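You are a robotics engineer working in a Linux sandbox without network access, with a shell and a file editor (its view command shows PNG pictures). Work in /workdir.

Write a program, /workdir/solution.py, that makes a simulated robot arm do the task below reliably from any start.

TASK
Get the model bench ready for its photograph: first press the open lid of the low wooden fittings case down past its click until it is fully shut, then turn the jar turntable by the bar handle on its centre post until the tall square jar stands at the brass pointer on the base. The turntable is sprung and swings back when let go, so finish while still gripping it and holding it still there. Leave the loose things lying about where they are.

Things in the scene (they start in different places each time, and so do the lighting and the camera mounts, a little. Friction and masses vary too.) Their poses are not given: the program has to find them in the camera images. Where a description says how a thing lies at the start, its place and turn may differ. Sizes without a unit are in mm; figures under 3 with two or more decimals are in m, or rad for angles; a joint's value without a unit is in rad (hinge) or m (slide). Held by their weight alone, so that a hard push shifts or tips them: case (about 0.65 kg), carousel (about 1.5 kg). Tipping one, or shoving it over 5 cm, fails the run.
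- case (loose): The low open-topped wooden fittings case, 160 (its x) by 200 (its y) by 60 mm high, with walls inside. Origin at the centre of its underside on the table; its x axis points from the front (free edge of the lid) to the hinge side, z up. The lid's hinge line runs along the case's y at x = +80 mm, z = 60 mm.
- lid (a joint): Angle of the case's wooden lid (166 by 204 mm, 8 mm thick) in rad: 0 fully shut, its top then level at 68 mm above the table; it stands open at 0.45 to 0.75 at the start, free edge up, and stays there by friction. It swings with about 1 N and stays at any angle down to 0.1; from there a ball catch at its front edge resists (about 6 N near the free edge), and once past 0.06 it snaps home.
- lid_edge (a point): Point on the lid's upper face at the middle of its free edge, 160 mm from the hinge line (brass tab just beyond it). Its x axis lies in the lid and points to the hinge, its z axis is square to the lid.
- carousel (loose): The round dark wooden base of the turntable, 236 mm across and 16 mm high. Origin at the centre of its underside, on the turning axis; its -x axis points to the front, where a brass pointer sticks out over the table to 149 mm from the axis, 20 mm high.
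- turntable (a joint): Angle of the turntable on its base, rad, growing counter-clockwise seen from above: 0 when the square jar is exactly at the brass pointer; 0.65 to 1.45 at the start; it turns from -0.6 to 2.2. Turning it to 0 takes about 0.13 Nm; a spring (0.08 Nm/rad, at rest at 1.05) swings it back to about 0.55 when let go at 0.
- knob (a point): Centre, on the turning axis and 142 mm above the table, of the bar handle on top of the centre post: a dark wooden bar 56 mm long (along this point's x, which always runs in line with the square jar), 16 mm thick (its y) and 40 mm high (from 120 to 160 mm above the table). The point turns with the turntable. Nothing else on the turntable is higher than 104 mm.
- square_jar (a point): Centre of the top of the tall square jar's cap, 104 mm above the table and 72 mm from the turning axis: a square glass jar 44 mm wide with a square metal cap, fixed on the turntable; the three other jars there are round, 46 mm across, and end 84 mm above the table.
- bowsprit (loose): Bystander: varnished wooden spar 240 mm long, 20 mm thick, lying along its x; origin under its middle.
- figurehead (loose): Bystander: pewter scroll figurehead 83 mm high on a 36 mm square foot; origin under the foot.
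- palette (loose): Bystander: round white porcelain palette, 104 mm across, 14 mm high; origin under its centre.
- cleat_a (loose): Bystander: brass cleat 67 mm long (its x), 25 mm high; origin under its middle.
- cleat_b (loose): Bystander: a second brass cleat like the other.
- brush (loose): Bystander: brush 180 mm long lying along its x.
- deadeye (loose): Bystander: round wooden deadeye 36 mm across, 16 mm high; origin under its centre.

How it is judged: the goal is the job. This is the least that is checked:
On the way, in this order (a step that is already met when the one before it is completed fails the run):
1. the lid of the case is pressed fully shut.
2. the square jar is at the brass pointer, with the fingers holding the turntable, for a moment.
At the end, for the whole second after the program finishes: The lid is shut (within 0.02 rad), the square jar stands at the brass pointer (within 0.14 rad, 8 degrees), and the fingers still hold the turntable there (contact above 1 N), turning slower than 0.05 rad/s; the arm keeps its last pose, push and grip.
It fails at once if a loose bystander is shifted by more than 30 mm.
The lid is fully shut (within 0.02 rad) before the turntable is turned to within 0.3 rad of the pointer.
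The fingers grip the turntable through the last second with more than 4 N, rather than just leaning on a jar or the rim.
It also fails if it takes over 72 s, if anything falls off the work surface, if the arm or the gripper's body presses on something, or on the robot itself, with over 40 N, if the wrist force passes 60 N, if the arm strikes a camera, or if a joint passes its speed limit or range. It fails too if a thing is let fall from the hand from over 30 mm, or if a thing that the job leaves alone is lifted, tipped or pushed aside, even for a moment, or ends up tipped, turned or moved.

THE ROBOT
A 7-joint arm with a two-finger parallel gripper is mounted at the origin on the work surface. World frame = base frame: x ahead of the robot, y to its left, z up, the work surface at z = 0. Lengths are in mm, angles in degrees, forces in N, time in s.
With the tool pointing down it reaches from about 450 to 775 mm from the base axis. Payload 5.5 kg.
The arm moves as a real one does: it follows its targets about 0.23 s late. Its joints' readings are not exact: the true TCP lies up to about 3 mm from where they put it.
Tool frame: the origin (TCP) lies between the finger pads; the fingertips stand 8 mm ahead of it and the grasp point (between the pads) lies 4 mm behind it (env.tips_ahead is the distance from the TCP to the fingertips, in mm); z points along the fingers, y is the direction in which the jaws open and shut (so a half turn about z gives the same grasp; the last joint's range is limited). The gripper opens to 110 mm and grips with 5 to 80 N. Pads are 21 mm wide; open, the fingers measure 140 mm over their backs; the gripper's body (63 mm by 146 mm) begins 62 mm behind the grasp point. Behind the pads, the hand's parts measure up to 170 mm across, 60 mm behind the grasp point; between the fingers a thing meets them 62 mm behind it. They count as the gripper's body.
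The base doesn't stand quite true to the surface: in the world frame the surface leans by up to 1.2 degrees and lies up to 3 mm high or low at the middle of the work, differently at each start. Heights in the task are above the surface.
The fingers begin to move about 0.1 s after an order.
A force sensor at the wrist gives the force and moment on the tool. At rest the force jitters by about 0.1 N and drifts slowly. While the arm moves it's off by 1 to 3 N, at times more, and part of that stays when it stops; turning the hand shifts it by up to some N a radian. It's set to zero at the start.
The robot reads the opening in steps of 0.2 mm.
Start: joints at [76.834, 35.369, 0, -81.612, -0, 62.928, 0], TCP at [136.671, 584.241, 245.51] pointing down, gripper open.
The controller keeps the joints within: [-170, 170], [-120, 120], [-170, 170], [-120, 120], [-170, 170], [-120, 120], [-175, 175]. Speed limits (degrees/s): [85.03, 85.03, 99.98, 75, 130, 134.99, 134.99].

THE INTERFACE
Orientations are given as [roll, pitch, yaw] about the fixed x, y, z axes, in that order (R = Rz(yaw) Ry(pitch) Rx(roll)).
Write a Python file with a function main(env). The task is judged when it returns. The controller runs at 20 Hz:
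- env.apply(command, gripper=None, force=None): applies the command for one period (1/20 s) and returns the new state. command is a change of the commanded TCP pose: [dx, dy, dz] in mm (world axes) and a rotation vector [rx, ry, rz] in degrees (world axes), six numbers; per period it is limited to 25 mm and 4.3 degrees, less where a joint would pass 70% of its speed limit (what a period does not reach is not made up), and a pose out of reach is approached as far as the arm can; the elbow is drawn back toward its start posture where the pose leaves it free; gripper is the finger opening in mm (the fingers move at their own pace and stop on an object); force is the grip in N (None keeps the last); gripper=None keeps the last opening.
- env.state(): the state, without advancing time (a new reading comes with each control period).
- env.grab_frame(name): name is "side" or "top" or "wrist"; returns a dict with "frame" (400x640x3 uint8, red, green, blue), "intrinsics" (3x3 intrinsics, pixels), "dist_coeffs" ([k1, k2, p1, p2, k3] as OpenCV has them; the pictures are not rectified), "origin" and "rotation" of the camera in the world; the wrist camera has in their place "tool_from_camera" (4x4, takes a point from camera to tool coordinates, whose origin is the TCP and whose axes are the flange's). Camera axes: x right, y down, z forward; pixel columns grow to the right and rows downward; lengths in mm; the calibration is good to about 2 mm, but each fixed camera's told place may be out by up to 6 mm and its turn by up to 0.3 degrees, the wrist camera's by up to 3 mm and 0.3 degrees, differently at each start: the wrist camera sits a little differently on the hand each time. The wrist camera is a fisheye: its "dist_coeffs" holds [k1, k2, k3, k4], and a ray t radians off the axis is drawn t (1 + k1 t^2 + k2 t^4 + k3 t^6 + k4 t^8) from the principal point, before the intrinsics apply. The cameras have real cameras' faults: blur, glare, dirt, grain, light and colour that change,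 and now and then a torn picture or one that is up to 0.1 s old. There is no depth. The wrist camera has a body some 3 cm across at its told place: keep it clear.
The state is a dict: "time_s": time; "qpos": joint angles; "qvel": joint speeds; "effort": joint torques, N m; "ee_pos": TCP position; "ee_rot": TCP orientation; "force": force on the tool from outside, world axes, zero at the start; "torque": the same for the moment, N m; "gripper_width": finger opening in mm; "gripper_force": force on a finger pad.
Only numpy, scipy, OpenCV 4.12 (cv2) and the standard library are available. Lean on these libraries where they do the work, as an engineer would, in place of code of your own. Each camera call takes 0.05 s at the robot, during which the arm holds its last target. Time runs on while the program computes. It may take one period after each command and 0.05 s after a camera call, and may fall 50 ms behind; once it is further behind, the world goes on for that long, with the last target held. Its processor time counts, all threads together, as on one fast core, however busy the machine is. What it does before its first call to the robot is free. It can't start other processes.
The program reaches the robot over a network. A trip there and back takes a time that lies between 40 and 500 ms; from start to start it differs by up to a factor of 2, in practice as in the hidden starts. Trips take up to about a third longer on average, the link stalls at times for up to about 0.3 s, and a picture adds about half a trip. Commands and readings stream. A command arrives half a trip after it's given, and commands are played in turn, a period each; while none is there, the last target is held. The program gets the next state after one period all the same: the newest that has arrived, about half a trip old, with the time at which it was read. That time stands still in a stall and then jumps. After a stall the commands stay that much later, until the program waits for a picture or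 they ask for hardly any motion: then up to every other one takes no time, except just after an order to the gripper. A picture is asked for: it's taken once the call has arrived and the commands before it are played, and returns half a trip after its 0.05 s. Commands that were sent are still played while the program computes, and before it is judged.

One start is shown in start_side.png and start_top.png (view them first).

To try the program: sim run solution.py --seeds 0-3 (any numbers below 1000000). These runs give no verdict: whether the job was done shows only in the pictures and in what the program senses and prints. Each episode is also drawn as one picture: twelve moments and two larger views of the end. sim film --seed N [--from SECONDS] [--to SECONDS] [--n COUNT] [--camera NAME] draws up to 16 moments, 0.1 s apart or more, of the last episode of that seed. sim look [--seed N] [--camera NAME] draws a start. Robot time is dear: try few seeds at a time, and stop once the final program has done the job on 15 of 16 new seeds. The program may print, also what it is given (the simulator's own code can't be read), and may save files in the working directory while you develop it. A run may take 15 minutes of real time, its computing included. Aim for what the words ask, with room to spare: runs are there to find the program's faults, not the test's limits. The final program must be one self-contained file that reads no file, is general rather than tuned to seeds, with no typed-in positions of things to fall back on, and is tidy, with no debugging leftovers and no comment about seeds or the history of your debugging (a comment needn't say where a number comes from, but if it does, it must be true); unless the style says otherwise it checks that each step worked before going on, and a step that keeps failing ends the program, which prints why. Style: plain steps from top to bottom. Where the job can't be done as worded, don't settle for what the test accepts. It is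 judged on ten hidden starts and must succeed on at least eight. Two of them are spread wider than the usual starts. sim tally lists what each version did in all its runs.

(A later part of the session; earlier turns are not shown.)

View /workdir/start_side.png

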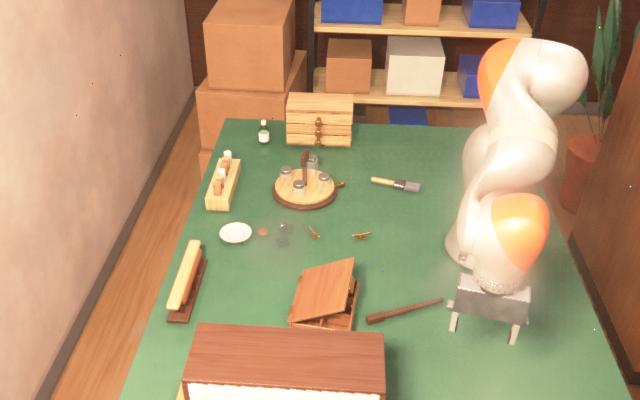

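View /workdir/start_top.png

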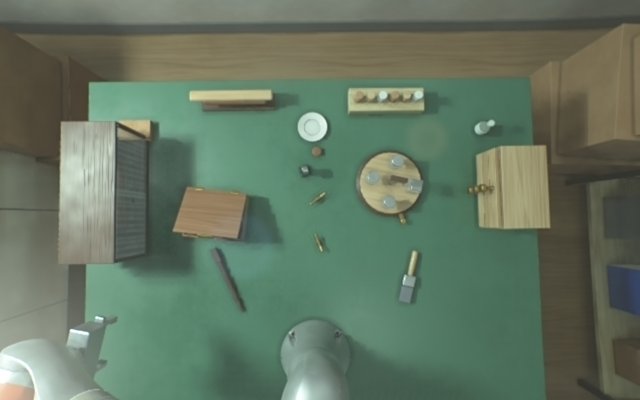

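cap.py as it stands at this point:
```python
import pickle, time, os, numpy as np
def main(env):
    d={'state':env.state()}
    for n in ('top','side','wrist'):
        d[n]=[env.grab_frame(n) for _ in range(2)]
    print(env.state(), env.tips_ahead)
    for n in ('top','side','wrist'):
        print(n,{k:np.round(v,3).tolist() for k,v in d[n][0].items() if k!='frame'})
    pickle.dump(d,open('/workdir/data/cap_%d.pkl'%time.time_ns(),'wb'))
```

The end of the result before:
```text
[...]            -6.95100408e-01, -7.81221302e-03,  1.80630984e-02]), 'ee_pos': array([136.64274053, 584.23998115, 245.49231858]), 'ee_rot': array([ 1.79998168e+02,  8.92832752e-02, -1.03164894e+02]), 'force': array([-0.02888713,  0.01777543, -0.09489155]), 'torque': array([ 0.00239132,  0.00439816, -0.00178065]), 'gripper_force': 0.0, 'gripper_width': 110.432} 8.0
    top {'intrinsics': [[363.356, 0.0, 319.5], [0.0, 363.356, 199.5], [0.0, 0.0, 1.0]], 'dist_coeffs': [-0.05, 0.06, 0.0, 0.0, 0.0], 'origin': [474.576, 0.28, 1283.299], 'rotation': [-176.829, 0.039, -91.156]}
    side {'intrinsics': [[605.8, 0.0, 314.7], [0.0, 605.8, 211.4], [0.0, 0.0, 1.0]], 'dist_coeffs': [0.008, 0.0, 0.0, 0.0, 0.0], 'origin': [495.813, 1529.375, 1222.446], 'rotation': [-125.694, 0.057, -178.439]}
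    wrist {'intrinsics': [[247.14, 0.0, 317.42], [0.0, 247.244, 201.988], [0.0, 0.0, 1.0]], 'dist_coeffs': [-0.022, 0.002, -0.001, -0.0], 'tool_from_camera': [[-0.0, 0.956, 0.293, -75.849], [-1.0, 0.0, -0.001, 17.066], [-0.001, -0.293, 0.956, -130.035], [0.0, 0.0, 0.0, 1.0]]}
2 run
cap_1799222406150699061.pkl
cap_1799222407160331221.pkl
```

```bash
cd /workdir; sim run cap.py --seeds 2-13 | grep -E "^seed"; cat > v.py <<'E'
import pickle,glob,cv2,numpy as np
fs=sorted(glob.glob('data/cap_*.pkl'))
ims=[pickle.load(open(f,'rb'))['top'][0]['frame'][60:320,120:520,::-1] for f in fs]
ims+= [ims[0]*0]*(16-len(ims))
cv2.imwrite('m.png',np.vstack([np.hstack(ims[i:i+4]) for i in range(0,16,4)]))
ims=[pickle.load(open(f,'rb'))['side'][0]['frame'][110:370,130:530,::-1] for f in fs]
ims+= [ims[0]*0]*(16-len(ims))
cv2.imwrite('m2.png',np.vstack([np.hstack(ims[i:i+4]) for i in range(0,16,4)]))
E
python3 v.py
```

View /workdir/m.png

View /workdir/m2.png

```text
seed 2: ran (2.38 s)
seed 3: ran (2.43 s)
seed 4: ran (2.58 s)
seed 5: ran (2.39 s)
seed 6: ran (2.83 s)
seed 7: ran (2.85 s)
seed 8: ran (2.31 s)
seed 9: ran (2.82 s)
seed 10: ran (2.54 s)
seed 11: ran (2.29 s)
seed 12: ran (2.76 s)
seed 13: ran (2.88 s)
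```

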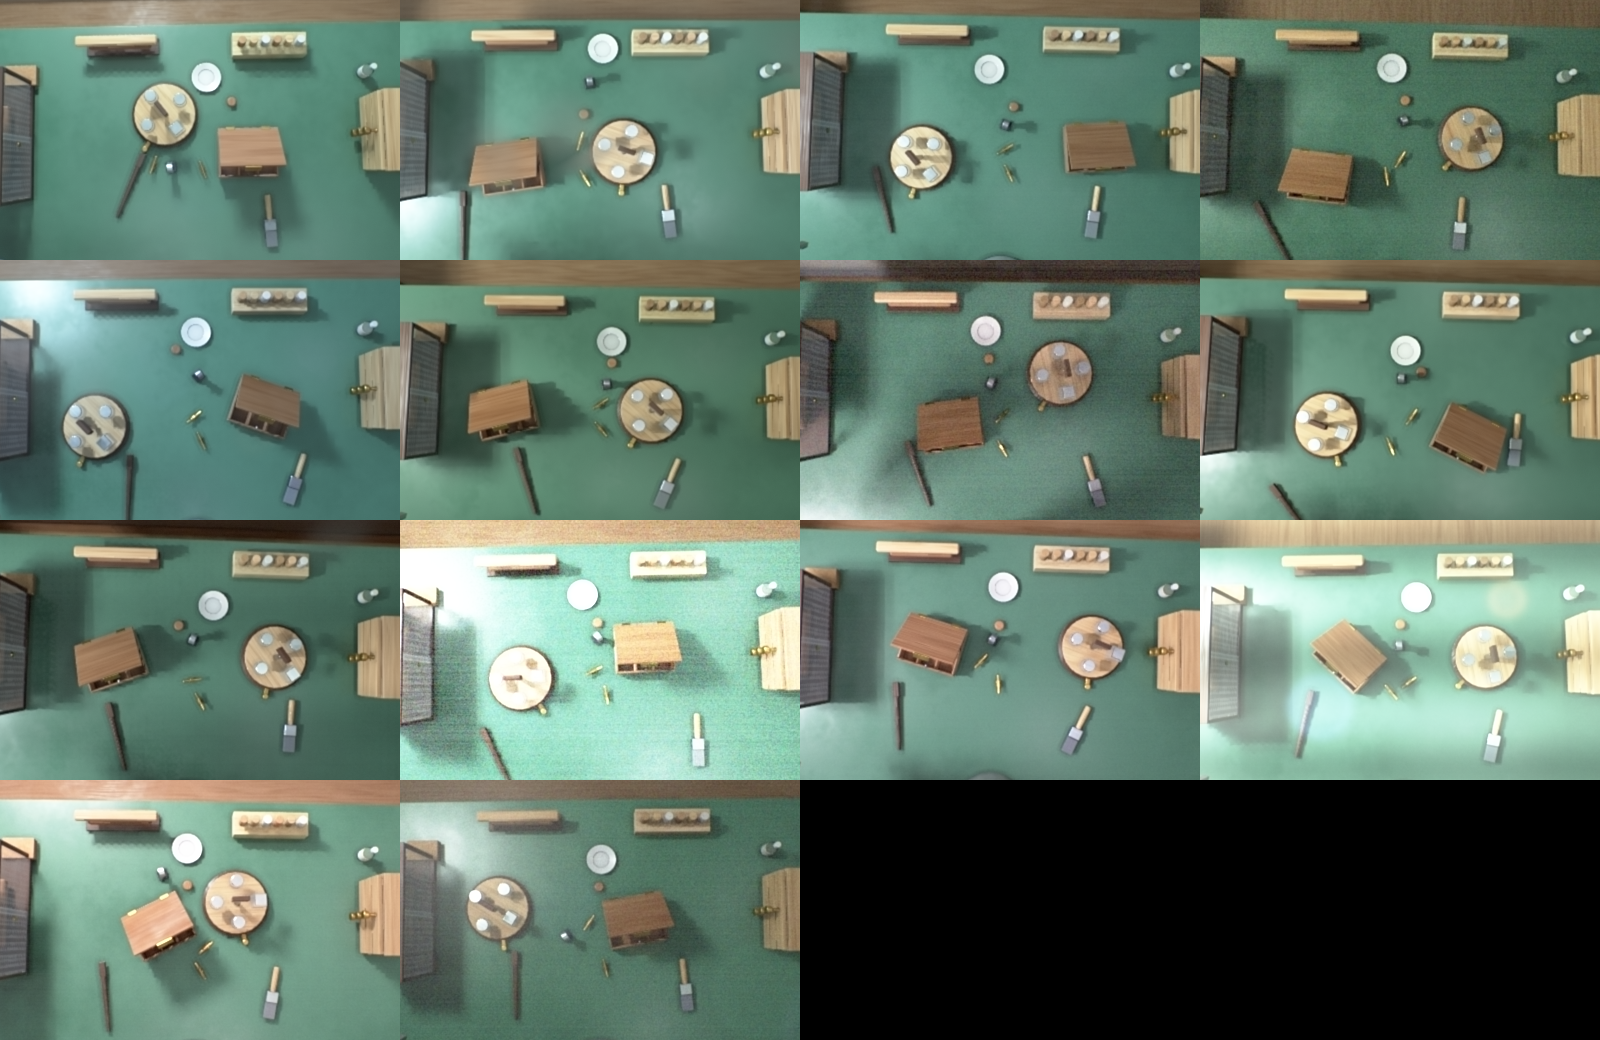

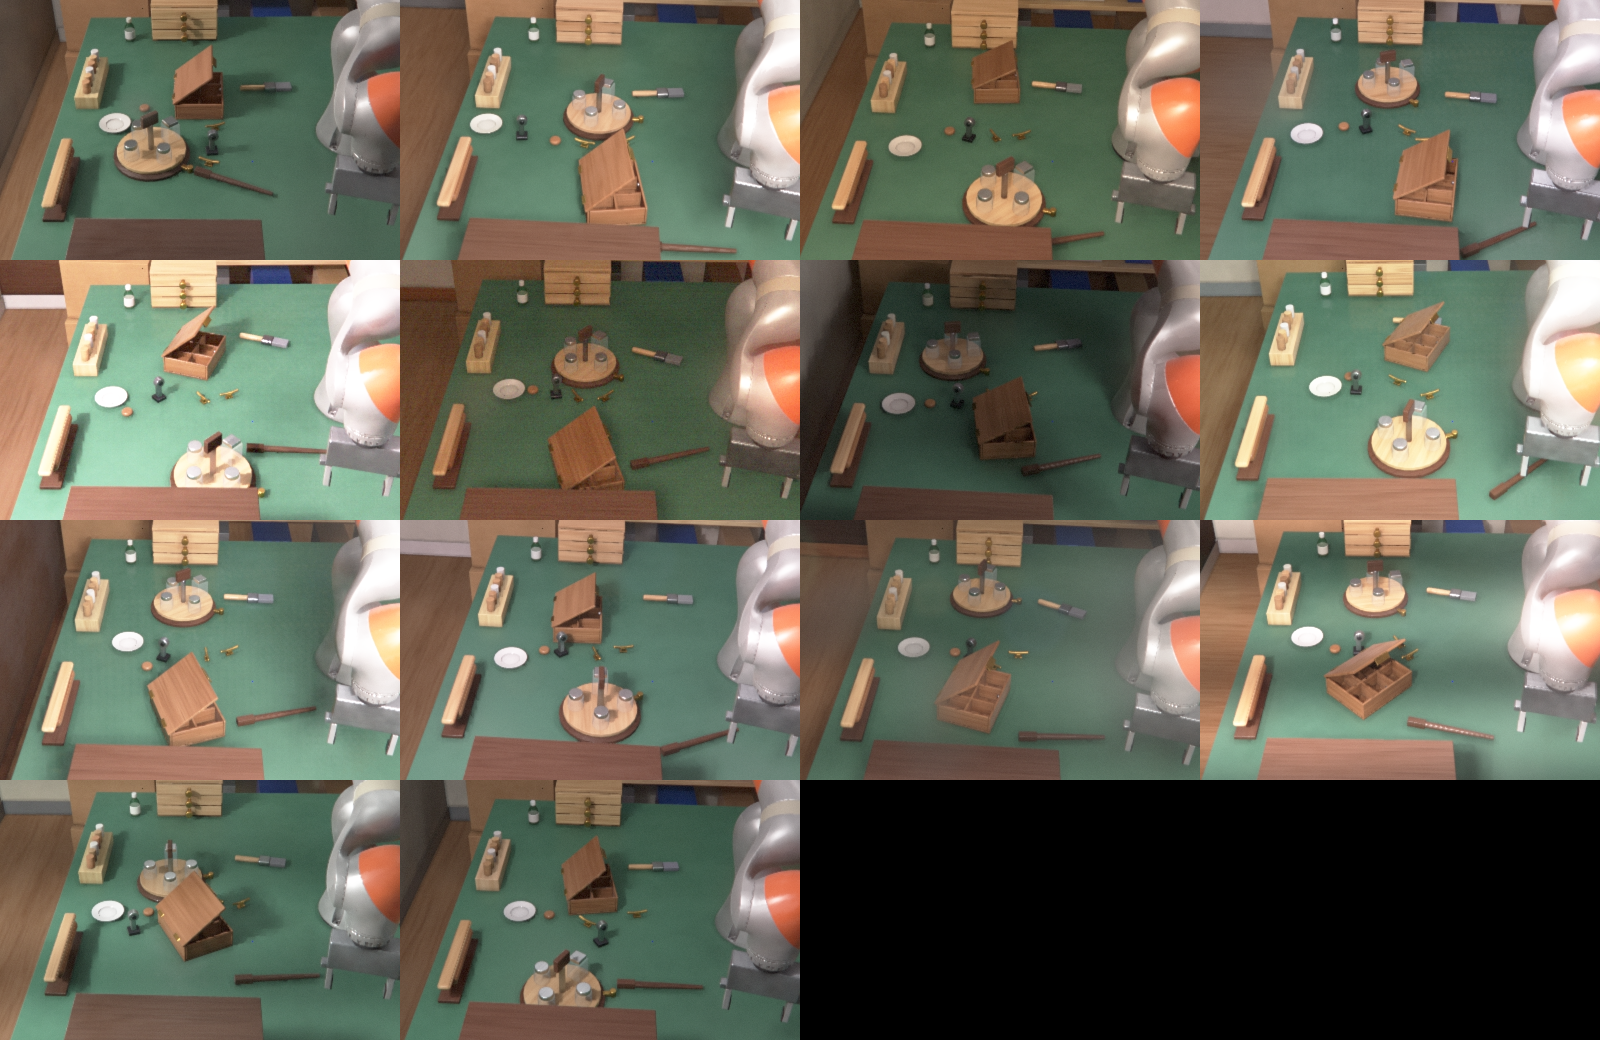

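```bash
cd /workdir; cat > v.py <<'E'
import pickle,glob,cv2,numpy as np
fs=sorted(glob.glob('data/cap_*.pkl'))
def W(f):
    f=cv2.GaussianBlur(f.astype(np.float32),(0,0),0.8)+8
    w=np.log(f[...,0]/f[...,1])
    return np.clip(128+w*200,0,255).astype(np.uint8)
ims=[W(pickle.load(open(f,'rb'))['top'][0]['frame'])[60:320,120:520] for f in fs]
ims+= [ims[0]*0]*(16-len(ims))
cv2.imwrite('m.png',np.vstack([np.hstack(ims[i:i+4]) for i in range(0,16,4)]))
d=pickle.load(open(fs[2],'rb'))
a=cv2.resize(d['top'][0]['frame'][160:280,190:470,::-1],None,fx=5,fy=5,interpolation=cv2.INTER_CUBIC)
b=cv2.resize(d['side'][0]['frame'][130:350,200:480,::-1],None,fx=5,fy=5,interpolation=cv2.INTER_CUBIC)
cv2.imwrite('m2.png',np.vstack([a,b]))
E
python3 v.py
```

View /workdir/m.png

View /workdir/m2.png

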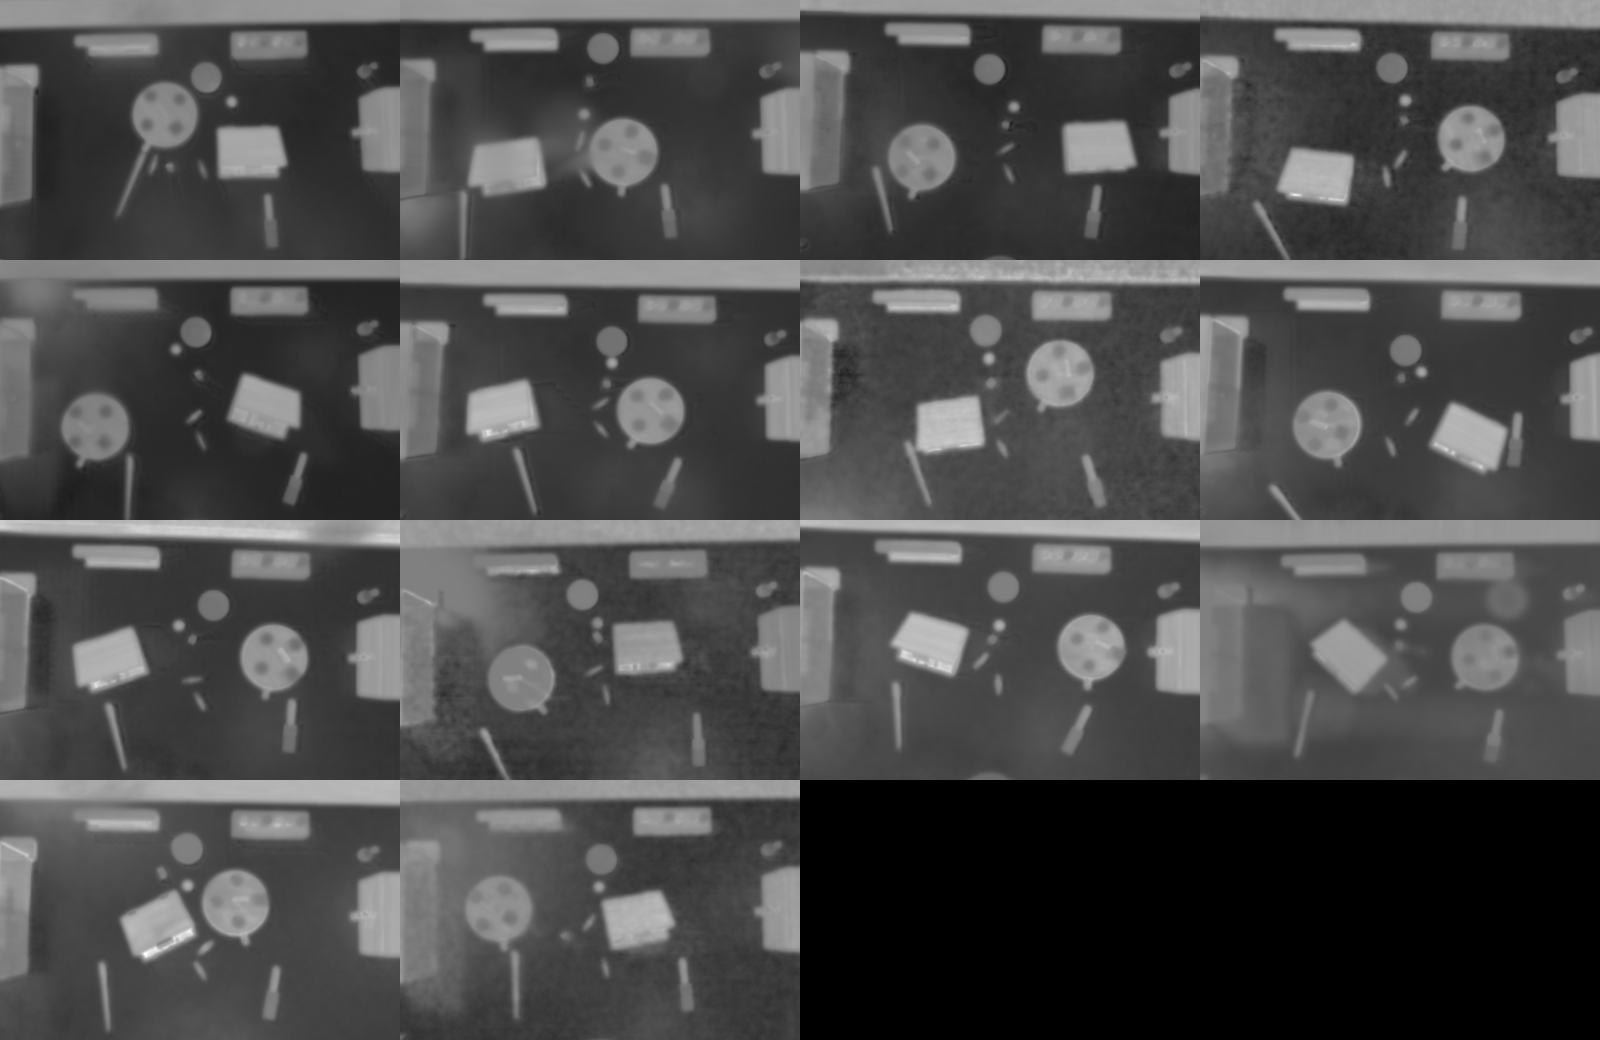

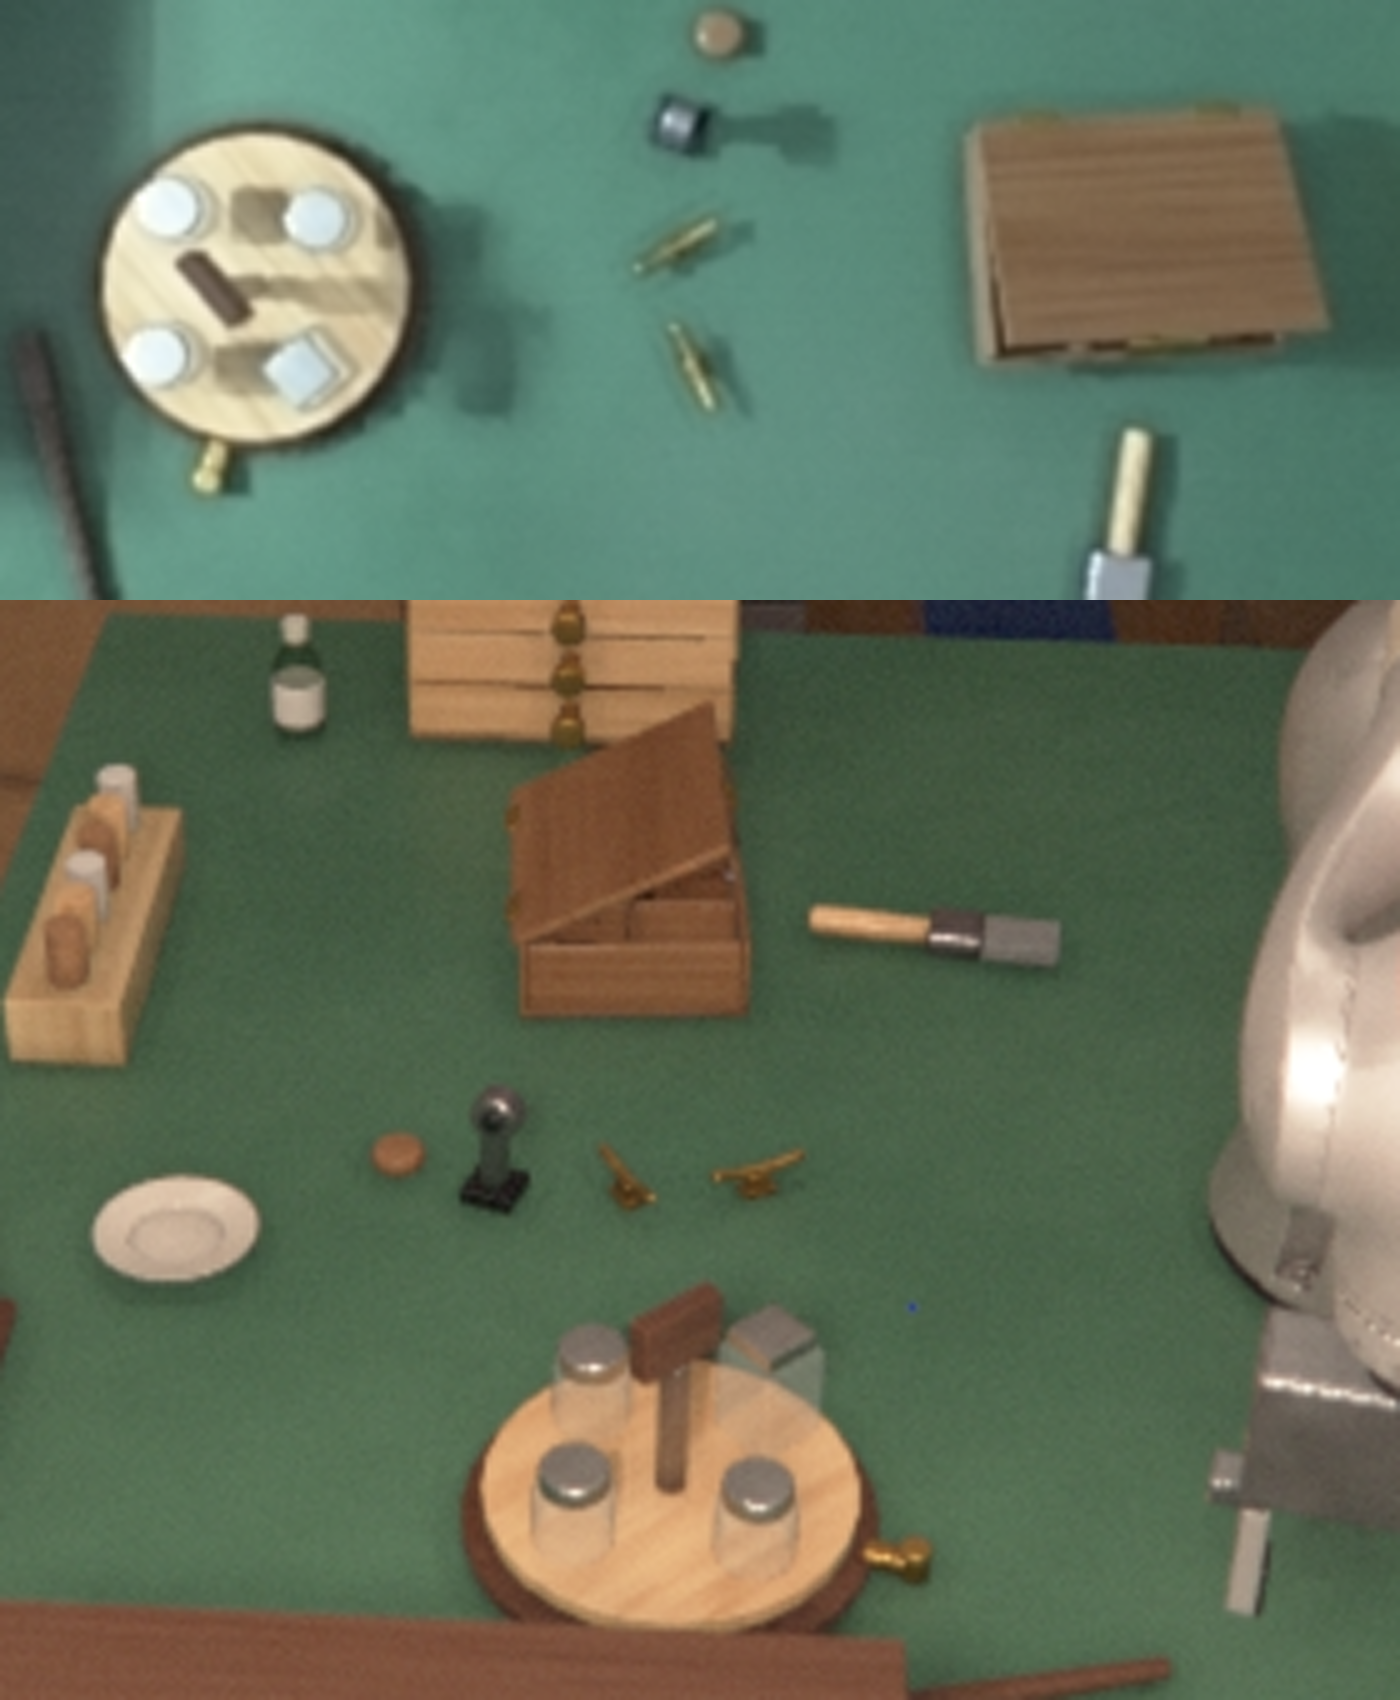

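```bash
cd /workdir; cat > vis.py <<'E'
import itertools

import cv2
import numpy as np
from scipy.ndimage import map_coordinates
from scipy.optimize import least_squares
from scipy.spatial.transform import Rotation

cv2.setNumThreads(1)

REACH = (330.0, 830.0)
BASE_RADIUS, BASE_HEIGHT = 118.0, 16.0
HINGE = np.array([80.0, 0.0, 60.0])


def rpy(angles):
    return Rotation.from_euler("xyz", angles, degrees=True)


def placed(points, position, yaw):
    """Points of an upright thing, taken from its own frame to the world."""
    c, s = np.cos(yaw), np.sin(yaw)
    return np.asarray(points, float) @ np.array([[c, s, 0], [-s, c, 0], [0, 0, 1]]) + position


class View:
    """A picture with its camera's pose, and the colour measures taken from it."""

    def __init__(self, shots, state=None):
        shot = shots[0]
        self.K = np.array(shot["intrinsics"], float)
        self.dist = np.array(shot["dist_coeffs"], float)
        self.fisheye = "tool_from_camera" in shot
        if self.fisheye:
            mount, tool = np.array(shot["tool_from_camera"]), rpy(state["ee_rot"]).as_matrix()
            self.R, self.origin = tool @ mount[:3, :3], tool @ mount[:3, 3] + state["ee_pos"]
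        else:
            self.R, self.origin = rpy(shot["rotation"]).as_matrix(), np.array(shot["origin"], float)
        self.rgb = np.median([s["frame"] for s in shots], axis=0).astype(np.float32)
        log = np.log(cv2.GaussianBlur(self.rgb, (0, 0), 0.9) + 8)
        self.red = log[..., 0] - log[..., 1]
        self.yellow = log[..., 0] - log[..., 2]
        self.light = log.mean(axis=2)

    def project(self, points):
        points = np.asarray(points, float)
        local = ((points - self.origin) @ self.R).reshape(-1, 1, 3)
        lens = cv2.fisheye if self.fisheye else cv2
        pixels = lens.projectPoints(local, np.zeros(3), np.zeros(3), self.K, self.dist)[0]
        return pixels.reshape(points.shape[:-1] + (2,))


def sample(image, pixels):
    return map_coordinates(image, [pixels[..., 1], pixels[..., 0]], order=1, mode="nearest")


def box(x, y, z):
    return np.array(list(itertools.product(x, y, z)), float)


def lid_points(points, angle):
    """Points given from the hinge line with the lid shut, in the case's frame."""
    c, s = np.cos(angle), np.sin(angle)
    return np.asarray(points, float) @ np.array([[c, 0, -s], [0, 1, 0], [s, 0, c]]) + HINGE


def case_parts(p):
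    body = box((-80, 80), (-100, 100), (0, 60))
    lid = lid_points(box((-164, 2), (-102, 102), (0, 8)), p[4])
    return [placed(body, p[:3], p[3]), placed(lid, p[:3], p[3])]


def base_parts(p):
    t = np.linspace(0, 2 * np.pi, 60, endpoint=False)
    ring = BASE_RADIUS * np.c_[np.cos(t), np.sin(t), 0 * t]
    return [np.vstack([ring, ring + [0, 0, BASE_HEIGHT]]) + p[:3]]


def outline(view, parts, spacing=8.0):
    """Samples on the joint outline of convex parts: weights on their corners, outward normals."""
    corners = np.vstack(parts)
    local = (corners - view.origin) @ view.R
    flat = (1000 * local[:, :2] / local[:, 2:]).astype(np.float32)
    hulls, start = [], 0
    for part in parts:
        hulls.append(start + cv2.convexHull(flat[start:start + len(part)], returnPoints=False)[:, 0])
        start += len(part)
    rows = []
    for hull in hulls:
        others = [flat[h] for h in hulls if h is not hull]
        for a, b in zip(hull, np.roll(hull, -1)):
            count = max(1, int(np.linalg.norm(corners[a] - corners[b]) / spacing))
            for t in (np.arange(count) + 0.5) / count:
                q = (1 - t) * local[a] + t * local[b]
                q = (1000 * q[0] / q[2], 1000 * q[1] / q[2])
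                if all(cv2.pointPolygonTest(other, q, False) < 0 for other in others):
                    rows.append((a, b, t))
    a, b, t = np.array(rows).T
    a, b, t = a.astype(int), b.astype(int), t[:, None]

    def at(moved, shift=0.0):
        moved = np.vstack(moved)
        return view.project((1 - t - shift) * moved[a] + (t + shift) * moved[b])

    along = at(parts, 0.01) - at(parts)
    along /= np.linalg.norm(along, axis=1, keepdims=True) + 1e-9
    return at, np.c_[along[:, 1], -along[:, 0]]


def edges_near(view, image, pixels, normals, span):
    """Offset along each normal of the steepest fall of the image, and the size of that fall."""
    steps = np.arange(-span - 1.5, span + 1.51, 0.5)
    profile = sample(image, pixels[:, None] + steps[:, None] * normals[:, None])
    fall = profile[:, :-6] - profile[:, 6:]
    steps = steps[3:-3]
    best = np.argmax(fall * (1 - 0.4 * (steps / span) ** 2), axis=1)
    return steps[best], fall[np.arange(len(best)), best]


def fit_outline(views, model, p, slack, spans):
    """Fits a model's outline to the wood-against-cloth edges. Returns it and the share that matches."""
    p0 = p = np.array(p, float)
    for span in spans:
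        terms = []
        for view in views:
            at, normals = outline(view, model(p))
            pixels = at(model(p))
            offset, fall = edges_near(view, view.red, pixels, normals, span)
            weight = np.clip(fall / max(0.6 * np.percentile(fall, 70), 0.03), 0, 1)
            terms.append((at, normals, pixels + offset[:, None] * normals, weight))

        def misses(q):
            parts = model(q)
            return np.concatenate([((at(parts) - edge) * n).sum(axis=1) for at, n, edge, _ in terms])

        weight = np.concatenate([term[3] for term in terms])
        p = least_squares(lambda q: np.r_[weight * misses(q), (q - p0) / slack], p, loss="cauchy",
                          f_scale=max(0.7, span / 4), x_scale=slack, max_nfev=6).x
    return p, np.mean((np.abs(misses(p)) < 1.5) & (weight > 0.5))


def find_things(top, side):
    cell = 4.0
    x, y = np.meshgrid(np.arange(100, 1000, cell), np.arange(-900, 900, cell), indexing="ij")
    reach = np.hypot(x, y)
    free = (reach > REACH[0]) & (reach < REACH[1]) & (x > 250)
    u, v = np.meshgrid(*[np.arange(-40, 41) * cell] * 2, indexing="ij")

    def plan(height):
        red = sample(top.red, top.project(np.dstack([x, y, np.full_like(x, height)])))
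        cloth = cv2.blur(cv2.morphologyEx(cv2.blur(red, (5, 5)), cv2.MORPH_OPEN, np.ones((75, 75))), (25, 25))
        return np.clip((red - cloth) / np.percentile((red - cloth)[free], 95), 0, 1)

    def best_match(image, depth, band):
        inner, outer = (depth > 0) & (depth < band), (depth < 0) & (depth > -band)
        score = cv2.filter2D(image, -1, inner / inner.sum() - outer / outer.sum()) * free
        i = np.argmax(score)
        return score.flat[i], x.flat[i], y.flat[i]

    s, bx, by = best_match(plan(BASE_HEIGHT), BASE_RADIUS - np.hypot(u, v), 10)
    base, base_share = fit_outline([top], base_parts, [bx, by, 0], np.array([30, 30, 1.0]), (4, 2))
    free &= np.hypot(x - base[0], y - base[1]) > BASE_RADIUS + 60
    image, matches = plan(70.0), []
    for yaw in np.radians(np.arange(-90, 90, 7.5)):
        a, b = u * np.cos(yaw) + v * np.sin(yaw), v * np.cos(yaw) - u * np.sin(yaw)
        matches.append(best_match(image, np.minimum(84 - np.abs(a), 106 - np.abs(b)), 24) + (yaw,))
    s2, cx, cy, yaw = max(matches)
    fits = [fit_outline([top, side], case_parts, [cx, cy, 0, yaw + turn, 0.6],
                        np.array([30, 30, 3, 0.3, 0.15]), (10, 7, 4, 3)) for turn in np.arange(4) * np.pi / 2]
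    case, case_share = max(fits, key=lambda fit: fit[1])
    print(round(s,2),round(s2,2),np.round(base,1),round(base_share,2),np.round(case,2),[round(f[1],2) for f in fits])
    return case, base
E
cat > t1.py <<'E'
import pickle,glob,time
from vis import *
fs=sorted(glob.glob('data/cap_*.pkl'))
ims=[]
for f in fs:
    d=pickle.load(open(f,'rb'));t=time.process_time()
    top,side=View(d['top']),View(d['side'])
    case,base=find_things(top,side);print(time.process_time()-t)
    row=[]
    for v in(top,side):
        im=cv2.resize(v.rgb.astype(np.uint8)[...,::-1],None,fx=2,fy=2)
        for parts in(case_parts(case),base_parts(base)):
            at,n=outline(v,parts)
            for q in at(parts): cv2.circle(im,tuple(int(a) for a in np.round(q*2+.5)),1,(0,0,255),-1)
        c=(v.project(case[:3]+[0,0,60])*2).astype(int)
        row.append(cv2.getRectSubPix(im,(260,260),(float(c[0]),float(c[1]))))
    ims.append(np.hstack(row))
ims+= [ims[0]*0]*(15-len(ims))
cv2.imwrite('m.png',np.vstack([np.hstack(ims[i:i+3]) for i in range(0,15,3)]))
E
OMP_NUM_THREADS=1 python3 t1.py
```

View /workdir/m.png

```text
0.35 0.73 [640.3 123.7 -30.7] 0.97 [ 495.04 -161.99    7.46    0.      0.71] [np.float64(0.97), np.float64(0.43), np.float64(0.71), np.float64(0.45)]
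0.5277246600000001
0.4 0.56 [ 5.062e+02 -9.590e+01 -3.000e-01] 0.93 [4.5264e+02 2.8127e+02 2.1010e+01 1.5000e-01 7.2000e-01] [np.float64(0.77), np.float64(0.29), np.float64(0.63), np.float64(0.33)]
0.49356943900000005
0.35 0.67 [ 4.568e+02  2.860e+02 -3.000e-01] 0.97 [ 5.0195e+02 -3.1352e+02  2.7900e+00  7.0000e-02  4.5000e-01] [np.float64(0.93), np.float64(0.47), np.float64(0.8), np.float64(0.44)]
0.49002367
0.4 0.65 [ 5.597e+02 -2.678e+02 -1.000e-01] 0.98 [ 4.2109e+02  2.5573e+02 -3.2900e+00 -1.1000e-01  6.5000e-01] [np.float64(0.94), np.float64(0.37), np.float64(0.73), np.float64(0.42)]
0.52116827
0.31 0.67 [448.  358.6 -24.5] 0.98 [ 5.0602e+02 -2.2558e+02 -5.4400e+00 -3.5000e-01  7.6000e-01] [np.float64(0.92), np.float64(0.46), np.float64(0.67), np.float64(0.4)]
0.4698550300000002
0.41 0.65 [ 5.149e+02 -1.721e+02 -2.000e-01] 0.95 [ 5.0825e+02  3.3490e+02 -1.6700e+00  2.7000e-01  6.4000e-01] [np.float64(0.8), np.float64(0.43), np.float64(0.56), np.float64(0.39)]
0.4808976199999999
0.42 0.71 [ 644.1 -227.6   -0. ] 0.98 [4.6108e+02 1.4522e+02 1.8000e-01 1.5000e-01 5.0000e-01] [np.float64(1.0), np.float64(0.43), np.float64(0.83), np.float64(0.42)]
0.5008054500000001
0.41 0.67 [ 4.497e+02  2.615e+02 -1.000e-01] 0.98 [ 422.67 -220.58   -5.75   -0.43    0.58] [np.float64(0.93), np.float64(0.38), np.float64(0.71), np.float64(0.42)]
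0.4910749000000001
0.41 0.65 [ 5.571e+02 -2.849e+02 -1.000e-01] 0.97 [5.2707e+02 2.7343e+02 9.8500e+00 3.5000e-01 5.9000e-01] [np.float64(0.92), np.float64(0.32), np.float64(0.67), np.float64(0.37)]
0.4650253390000003
0.36 0.71 [497.8 271.6  -8.9] 0.98 [ 5.8714e+02 -1.6080e+02 -1.6030e+01  4.0000e-02  5.9000e-01] [np.float64(0.95), np.float64(0.45), np.float64(0.69), np.float64(0.35)]
0.5042103300000003
0.42 0.69 [ 5.713e+02 -3.414e+02 -1.000e-01] 0.97 [ 5.6340e+02  2.1487e+02 -9.6700e+00 -2.7000e-01  7.5000e-01] [np.float64(0.93), np.float64(0.43), np.float64(0.65), np.float64(0.36)]
0.48331045999999933
0.36 0.64 [ 550.9 -292.5    0. ] 0.98 [554.49 179.41   4.59  -0.76   0.6 ] [np.float64(0.78), np.float64(0.35), np.float64(0.6), np.float64(0.38)]
0.47334624999999964
0.44 0.72 [ 6.062e+02 -1.378e+02 -1.000e-01] 1.0 [5.2203e+02 1.2617e+02 6.8500e+00 4.8000e-01 5.9000e-01] [np.float64(0.94), np.float64(0.37), np.float64(0.67), np.float64(0.38)]
0.52943433
0.23 0.47 [ 538.4 -135.9   -0. ] 0.72 [5.6383e+02 3.5458e+02 1.0200e+00 2.4900e+00 6.0000e-02] [np.float64(0.32), np.float64(0.41), np.float64(0.39), np.float64(0.33)]
0.5130450400000006
```

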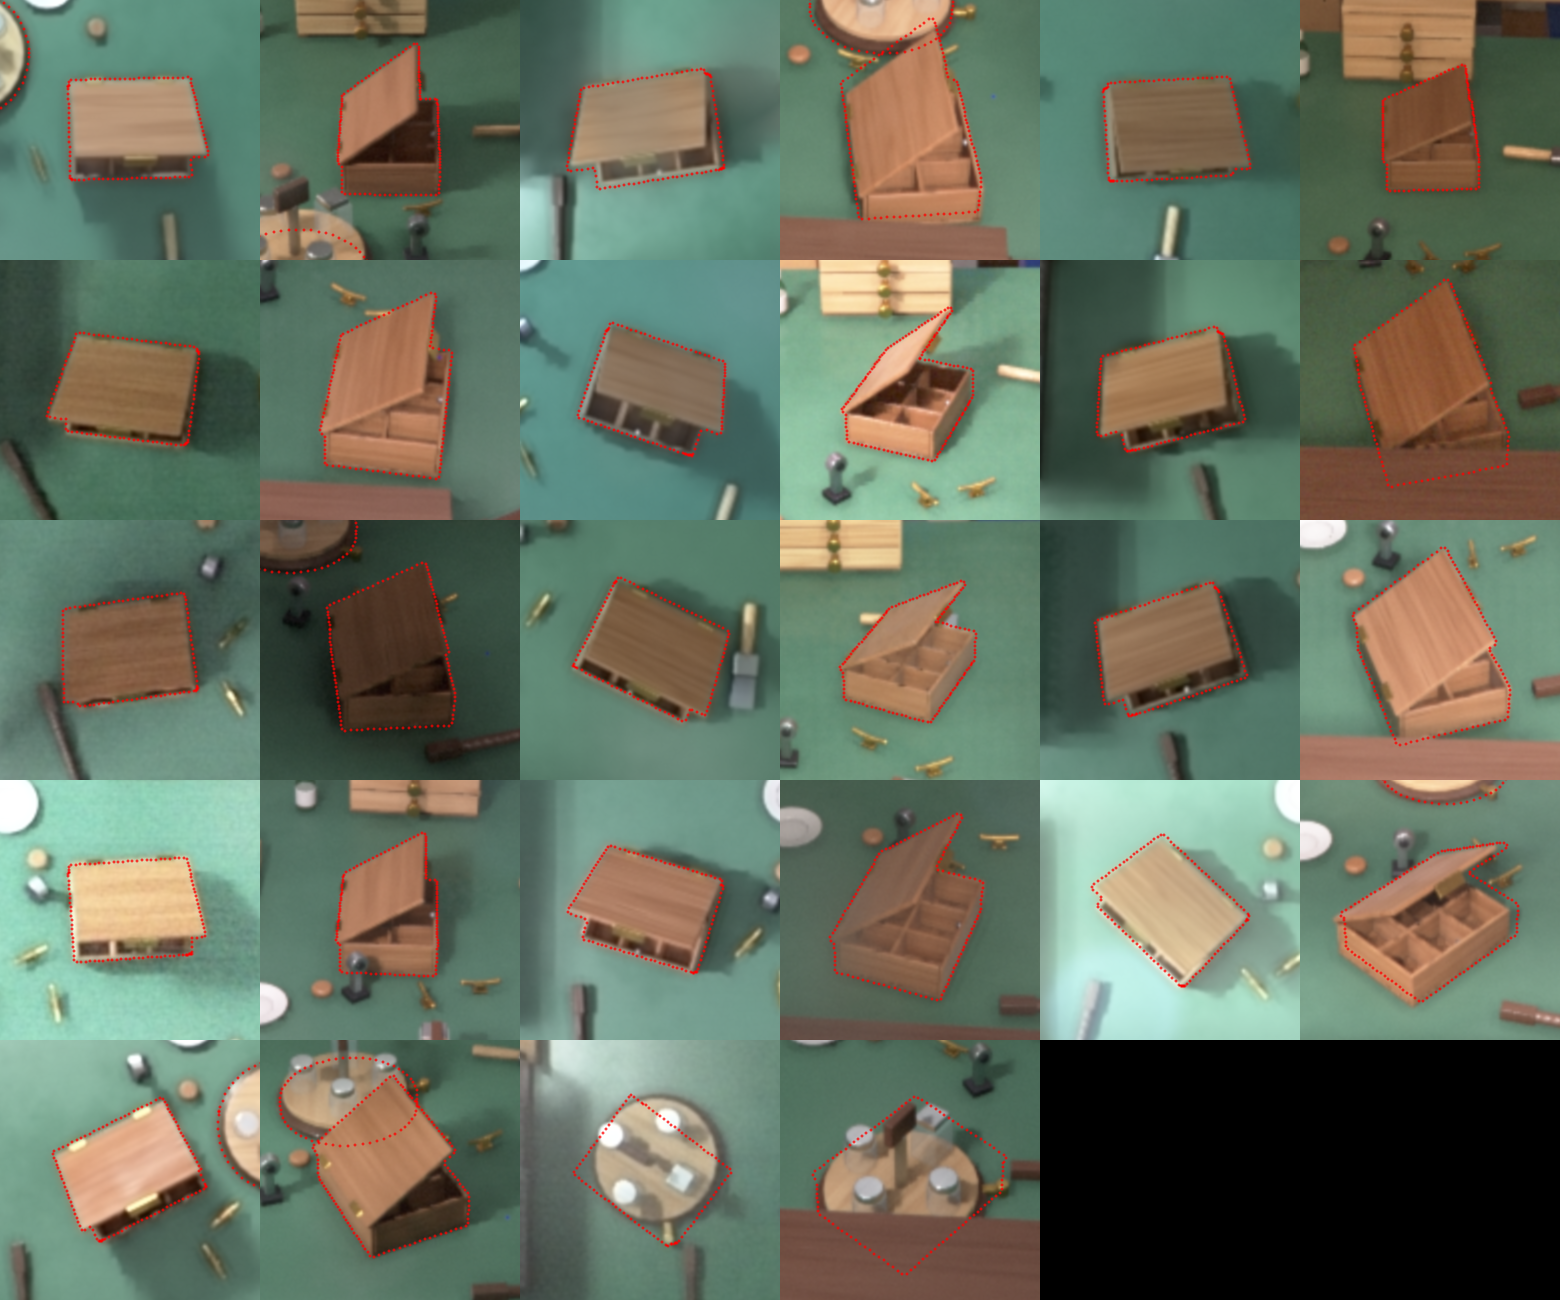

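```bash
cd /workdir; python3 - <<'E'
s=open('vis.py').read()
i=s.index('def fit_outline')
s=s[:i]+'''def fit_outline(views, model, p, slack, spans):
    """Fits a model's outline to the wood-against-cloth edges. Returns it and the share that matches.

    Each fixed camera after the first view may shift by a pixel or two, for its calibration error.
    """
    size = len(p)
    p0 = p = np.r_[p, np.zeros(2 * len(views))]
    slack = np.r_[slack, 0.01, 0.01, np.full(2 * len(views) - 2, 1.0)]
    for span in spans:
        terms = []
        for view, shift in zip(views, p[size:].reshape(-1, 2)):
            at, normals = outline(view, model(p))
            pixels = at(model(p)) + shift
            offset, fall = edges_near(view, view.red, pixels, normals, span)
            weight = np.clip(fall / max(0.6 * np.percentile(fall, 70), 0.03), 0, 1)
            terms.append((at, normals, pixels + offset[:, None] * normals, weight))

        def misses(q):
            parts = model(q)
            return np.concatenate([((at(parts) + shift - edge) * n).sum(axis=1)
                                   for (at, n, edge, _), shift in zip(terms, q[size:].reshape(-1, 2))])

        weight, scale = np.concatenate([term[3] for term in terms]), max(0.7, span / 4)
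        p = least_squares(lambda q: np.r_[0.5 * weight * scale * np.arctan(misses(q) / scale), (q - p0) / slack],
                          p, x_scale=slack, max_nfev=6).x
    return p[:size], float(np.mean((np.abs(misses(p)) < 1.2) & (weight > 0.5)))


def find_things(top, side):
    cell = 4.0
    x, y = np.meshgrid(np.arange(100, 1000, cell), np.arange(-900, 900, cell), indexing="ij")
    reach = np.hypot(x, y)
    free = (reach > REACH[0]) & (reach < REACH[1]) & (x > 250)
    u, v = np.meshgrid(*[np.arange(-40, 41) * cell] * 2, indexing="ij")

    def plan(height):
        red = sample(top.red, top.project(np.dstack([x, y, np.full_like(x, height)])))
        cloth = cv2.blur(cv2.morphologyEx(cv2.blur(red, (5, 5)), cv2.MORPH_OPEN, np.ones((75, 75))), (25, 25))
        return np.clip((red - cloth) / np.percentile((red - cloth)[free], 90), 0, 1)

    def match(image, depth, band):
        inner, outer = (depth > 0) & (depth < band), (depth < 0) & (depth > -band)
        return cv2.filter2D(image, -1, inner / inner.sum() - outer / outer.sum()) * free

    score, fits = match(plan(BASE_HEIGHT), BASE_RADIUS - np.hypot(u, v), 12), []
    for _ in range(4):
        i = np.argmax(score)
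        fits.append(fit_outline([top], base_parts, [x.flat[i], y.flat[i], 0], [30, 30, 3], (4, 2, 2)))
        score[np.hypot(x - x.flat[i], y - y.flat[i]) < 100] = 0
    base, base_share = max(fits, key=lambda fit: fit[1])
    print([round(f[1],2) for f in fits])
    free &= np.hypot(x - base[0], y - base[1]) > BASE_RADIUS + 60
    image, matches = plan(70.0), []
    for yaw in np.radians(np.arange(-90, 90, 7.5)):
        a, b = u * np.cos(yaw) + v * np.sin(yaw), v * np.cos(yaw) - u * np.sin(yaw)
        score = match(image, np.minimum(84 - np.abs(a), 106 - np.abs(b)), 24)
        i = np.argmax(score)
        matches.append((score.flat[i], x.flat[i], y.flat[i], yaw))
    s2, cx, cy, yaw = max(matches)
    fits = [fit_outline([top, side], case_parts, [cx, cy, 0, yaw + turn, 0.6],
                        [30, 30, 3, 0.3, 0.15], (10, 7, 5, 4, 3)) for turn in np.arange(4) * np.pi / 2]
    case, case_share = max(fits, key=lambda fit: fit[1])
    print(round(s2,2),np.round(base,1).tolist(),round(base_share,2),np.round(case,2).tolist(),[round(f[1],2) for f in fits])
    return case, base
'''
open('vis.py','w').write(s)
E
OMP_NUM_THREADS=1 python3 t1.py
```

View /workdir/m.png

```text
[0.97, 0.56, 0.3, 0.23]
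0.74 [636.1, 122.5, -0.9] 0.97 [495.17, -162.99, 2.45, 0.0, 0.71] [0.97, 0.43, 0.69, 0.43]
0.6984459799999999
[0.93, 0.45, 0.33, 0.3]
0.54 [506.4, -95.7, -0.4] 0.93 [453.11, 285.36, 2.34, 0.15, 0.74] [0.84, 0.3, 0.6, 0.28]
0.735199989
[0.97, 0.53, 0.19, 0.29]
0.67 [457.1, 286.2, -0.5] 0.97 [502.98, -314.01, 1.04, 0.07, 0.49] [0.88, 0.44, 0.76, 0.43]
0.68897589
[0.98, 0.55, 0.45, 0.34]
0.63 [559.7, -267.7, -0.2] 0.98 [420.25, 255.57, -0.81, -0.11, 0.65] [0.92, 0.33, 0.71, 0.27]
0.73048738
[0.98, 0.69, 0.27, 0.31]
0.67 [447.7, 352.6, -0.9] 0.98 [503.97, -224.84, -1.48, -0.34, 0.75] [0.94, 0.44, 0.68, 0.41]
0.74414398
[0.95, 0.56, 0.33, 0.36]
0.63 [514.9, -172.1, -0.4] 0.95 [508.0, 334.6, -0.26, 0.26, 0.64] [0.79, 0.27, 0.52, 0.26]
0.6783143599999999
[0.98, 0.62, 0.3, 0.3]
0.69 [644.0, -227.6, -0.1] 0.98 [460.85, 145.15, 0.23, 0.15, 0.5] [1.0, 0.35, 0.73, 0.19]
0.6834049890000005
[0.98, 0.61, 0.27, 0.26]
0.65 [449.7, 261.5, -0.1] 0.98 [421.14, -219.46, -1.03, -0.44, 0.58] [0.94, 0.28, 0.68, 0.4]
0.7274174499999999
[0.97, 0.66, 0.25, 0.33]
0.64 [557.0, -284.9, -0.1] 0.97 [529.2, 273.12, 3.33, 0.36, 0.62] [0.93, 0.22, 0.5, 0.22]
0.7263021099999998
[0.98, 0.6, 0.28, 0.34]
0.68 [497.6, 269.8, -0.6] 0.98 [587.26, -158.54, -3.15, 0.04, 0.59] [0.94, 0.32, 0.61, 0.39]
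0.7281995700000001
[0.97, 0.58, 0.39, 0.25]
0.68 [571.4, -341.3, -0.2] 0.97 [566.85, 213.61, -3.43, -0.26, 0.74] [0.97, 0.31, 0.55, 0.33]
0.7531715000000005
[0.98, 0.58, 0.26, 0.22]
0.59 [550.8, -292.5, 0.0] 0.98 [554.59, 181.23, -0.95, -0.75, 0.62] [0.95, 0.3, 0.55, 0.35]
0.7202356890000008
[1.0, 0.63, 0.35, 0.28]
0.7 [606.4, -137.9, -0.3] 1.0 [522.23, 124.66, 2.08, 0.48, 0.59] [0.94, 0.23, 0.63, 0.33]
0.6207039000000005
[0.98, 0.66, 0.3, 0.38]
0.62 [585.8, 356.3, -0.3] 0.98 [534.15, -125.17, 0.8, 0.19, 0.74] [0.98, 0.37, 0.65, 0.36]
0.6642628100000003
```

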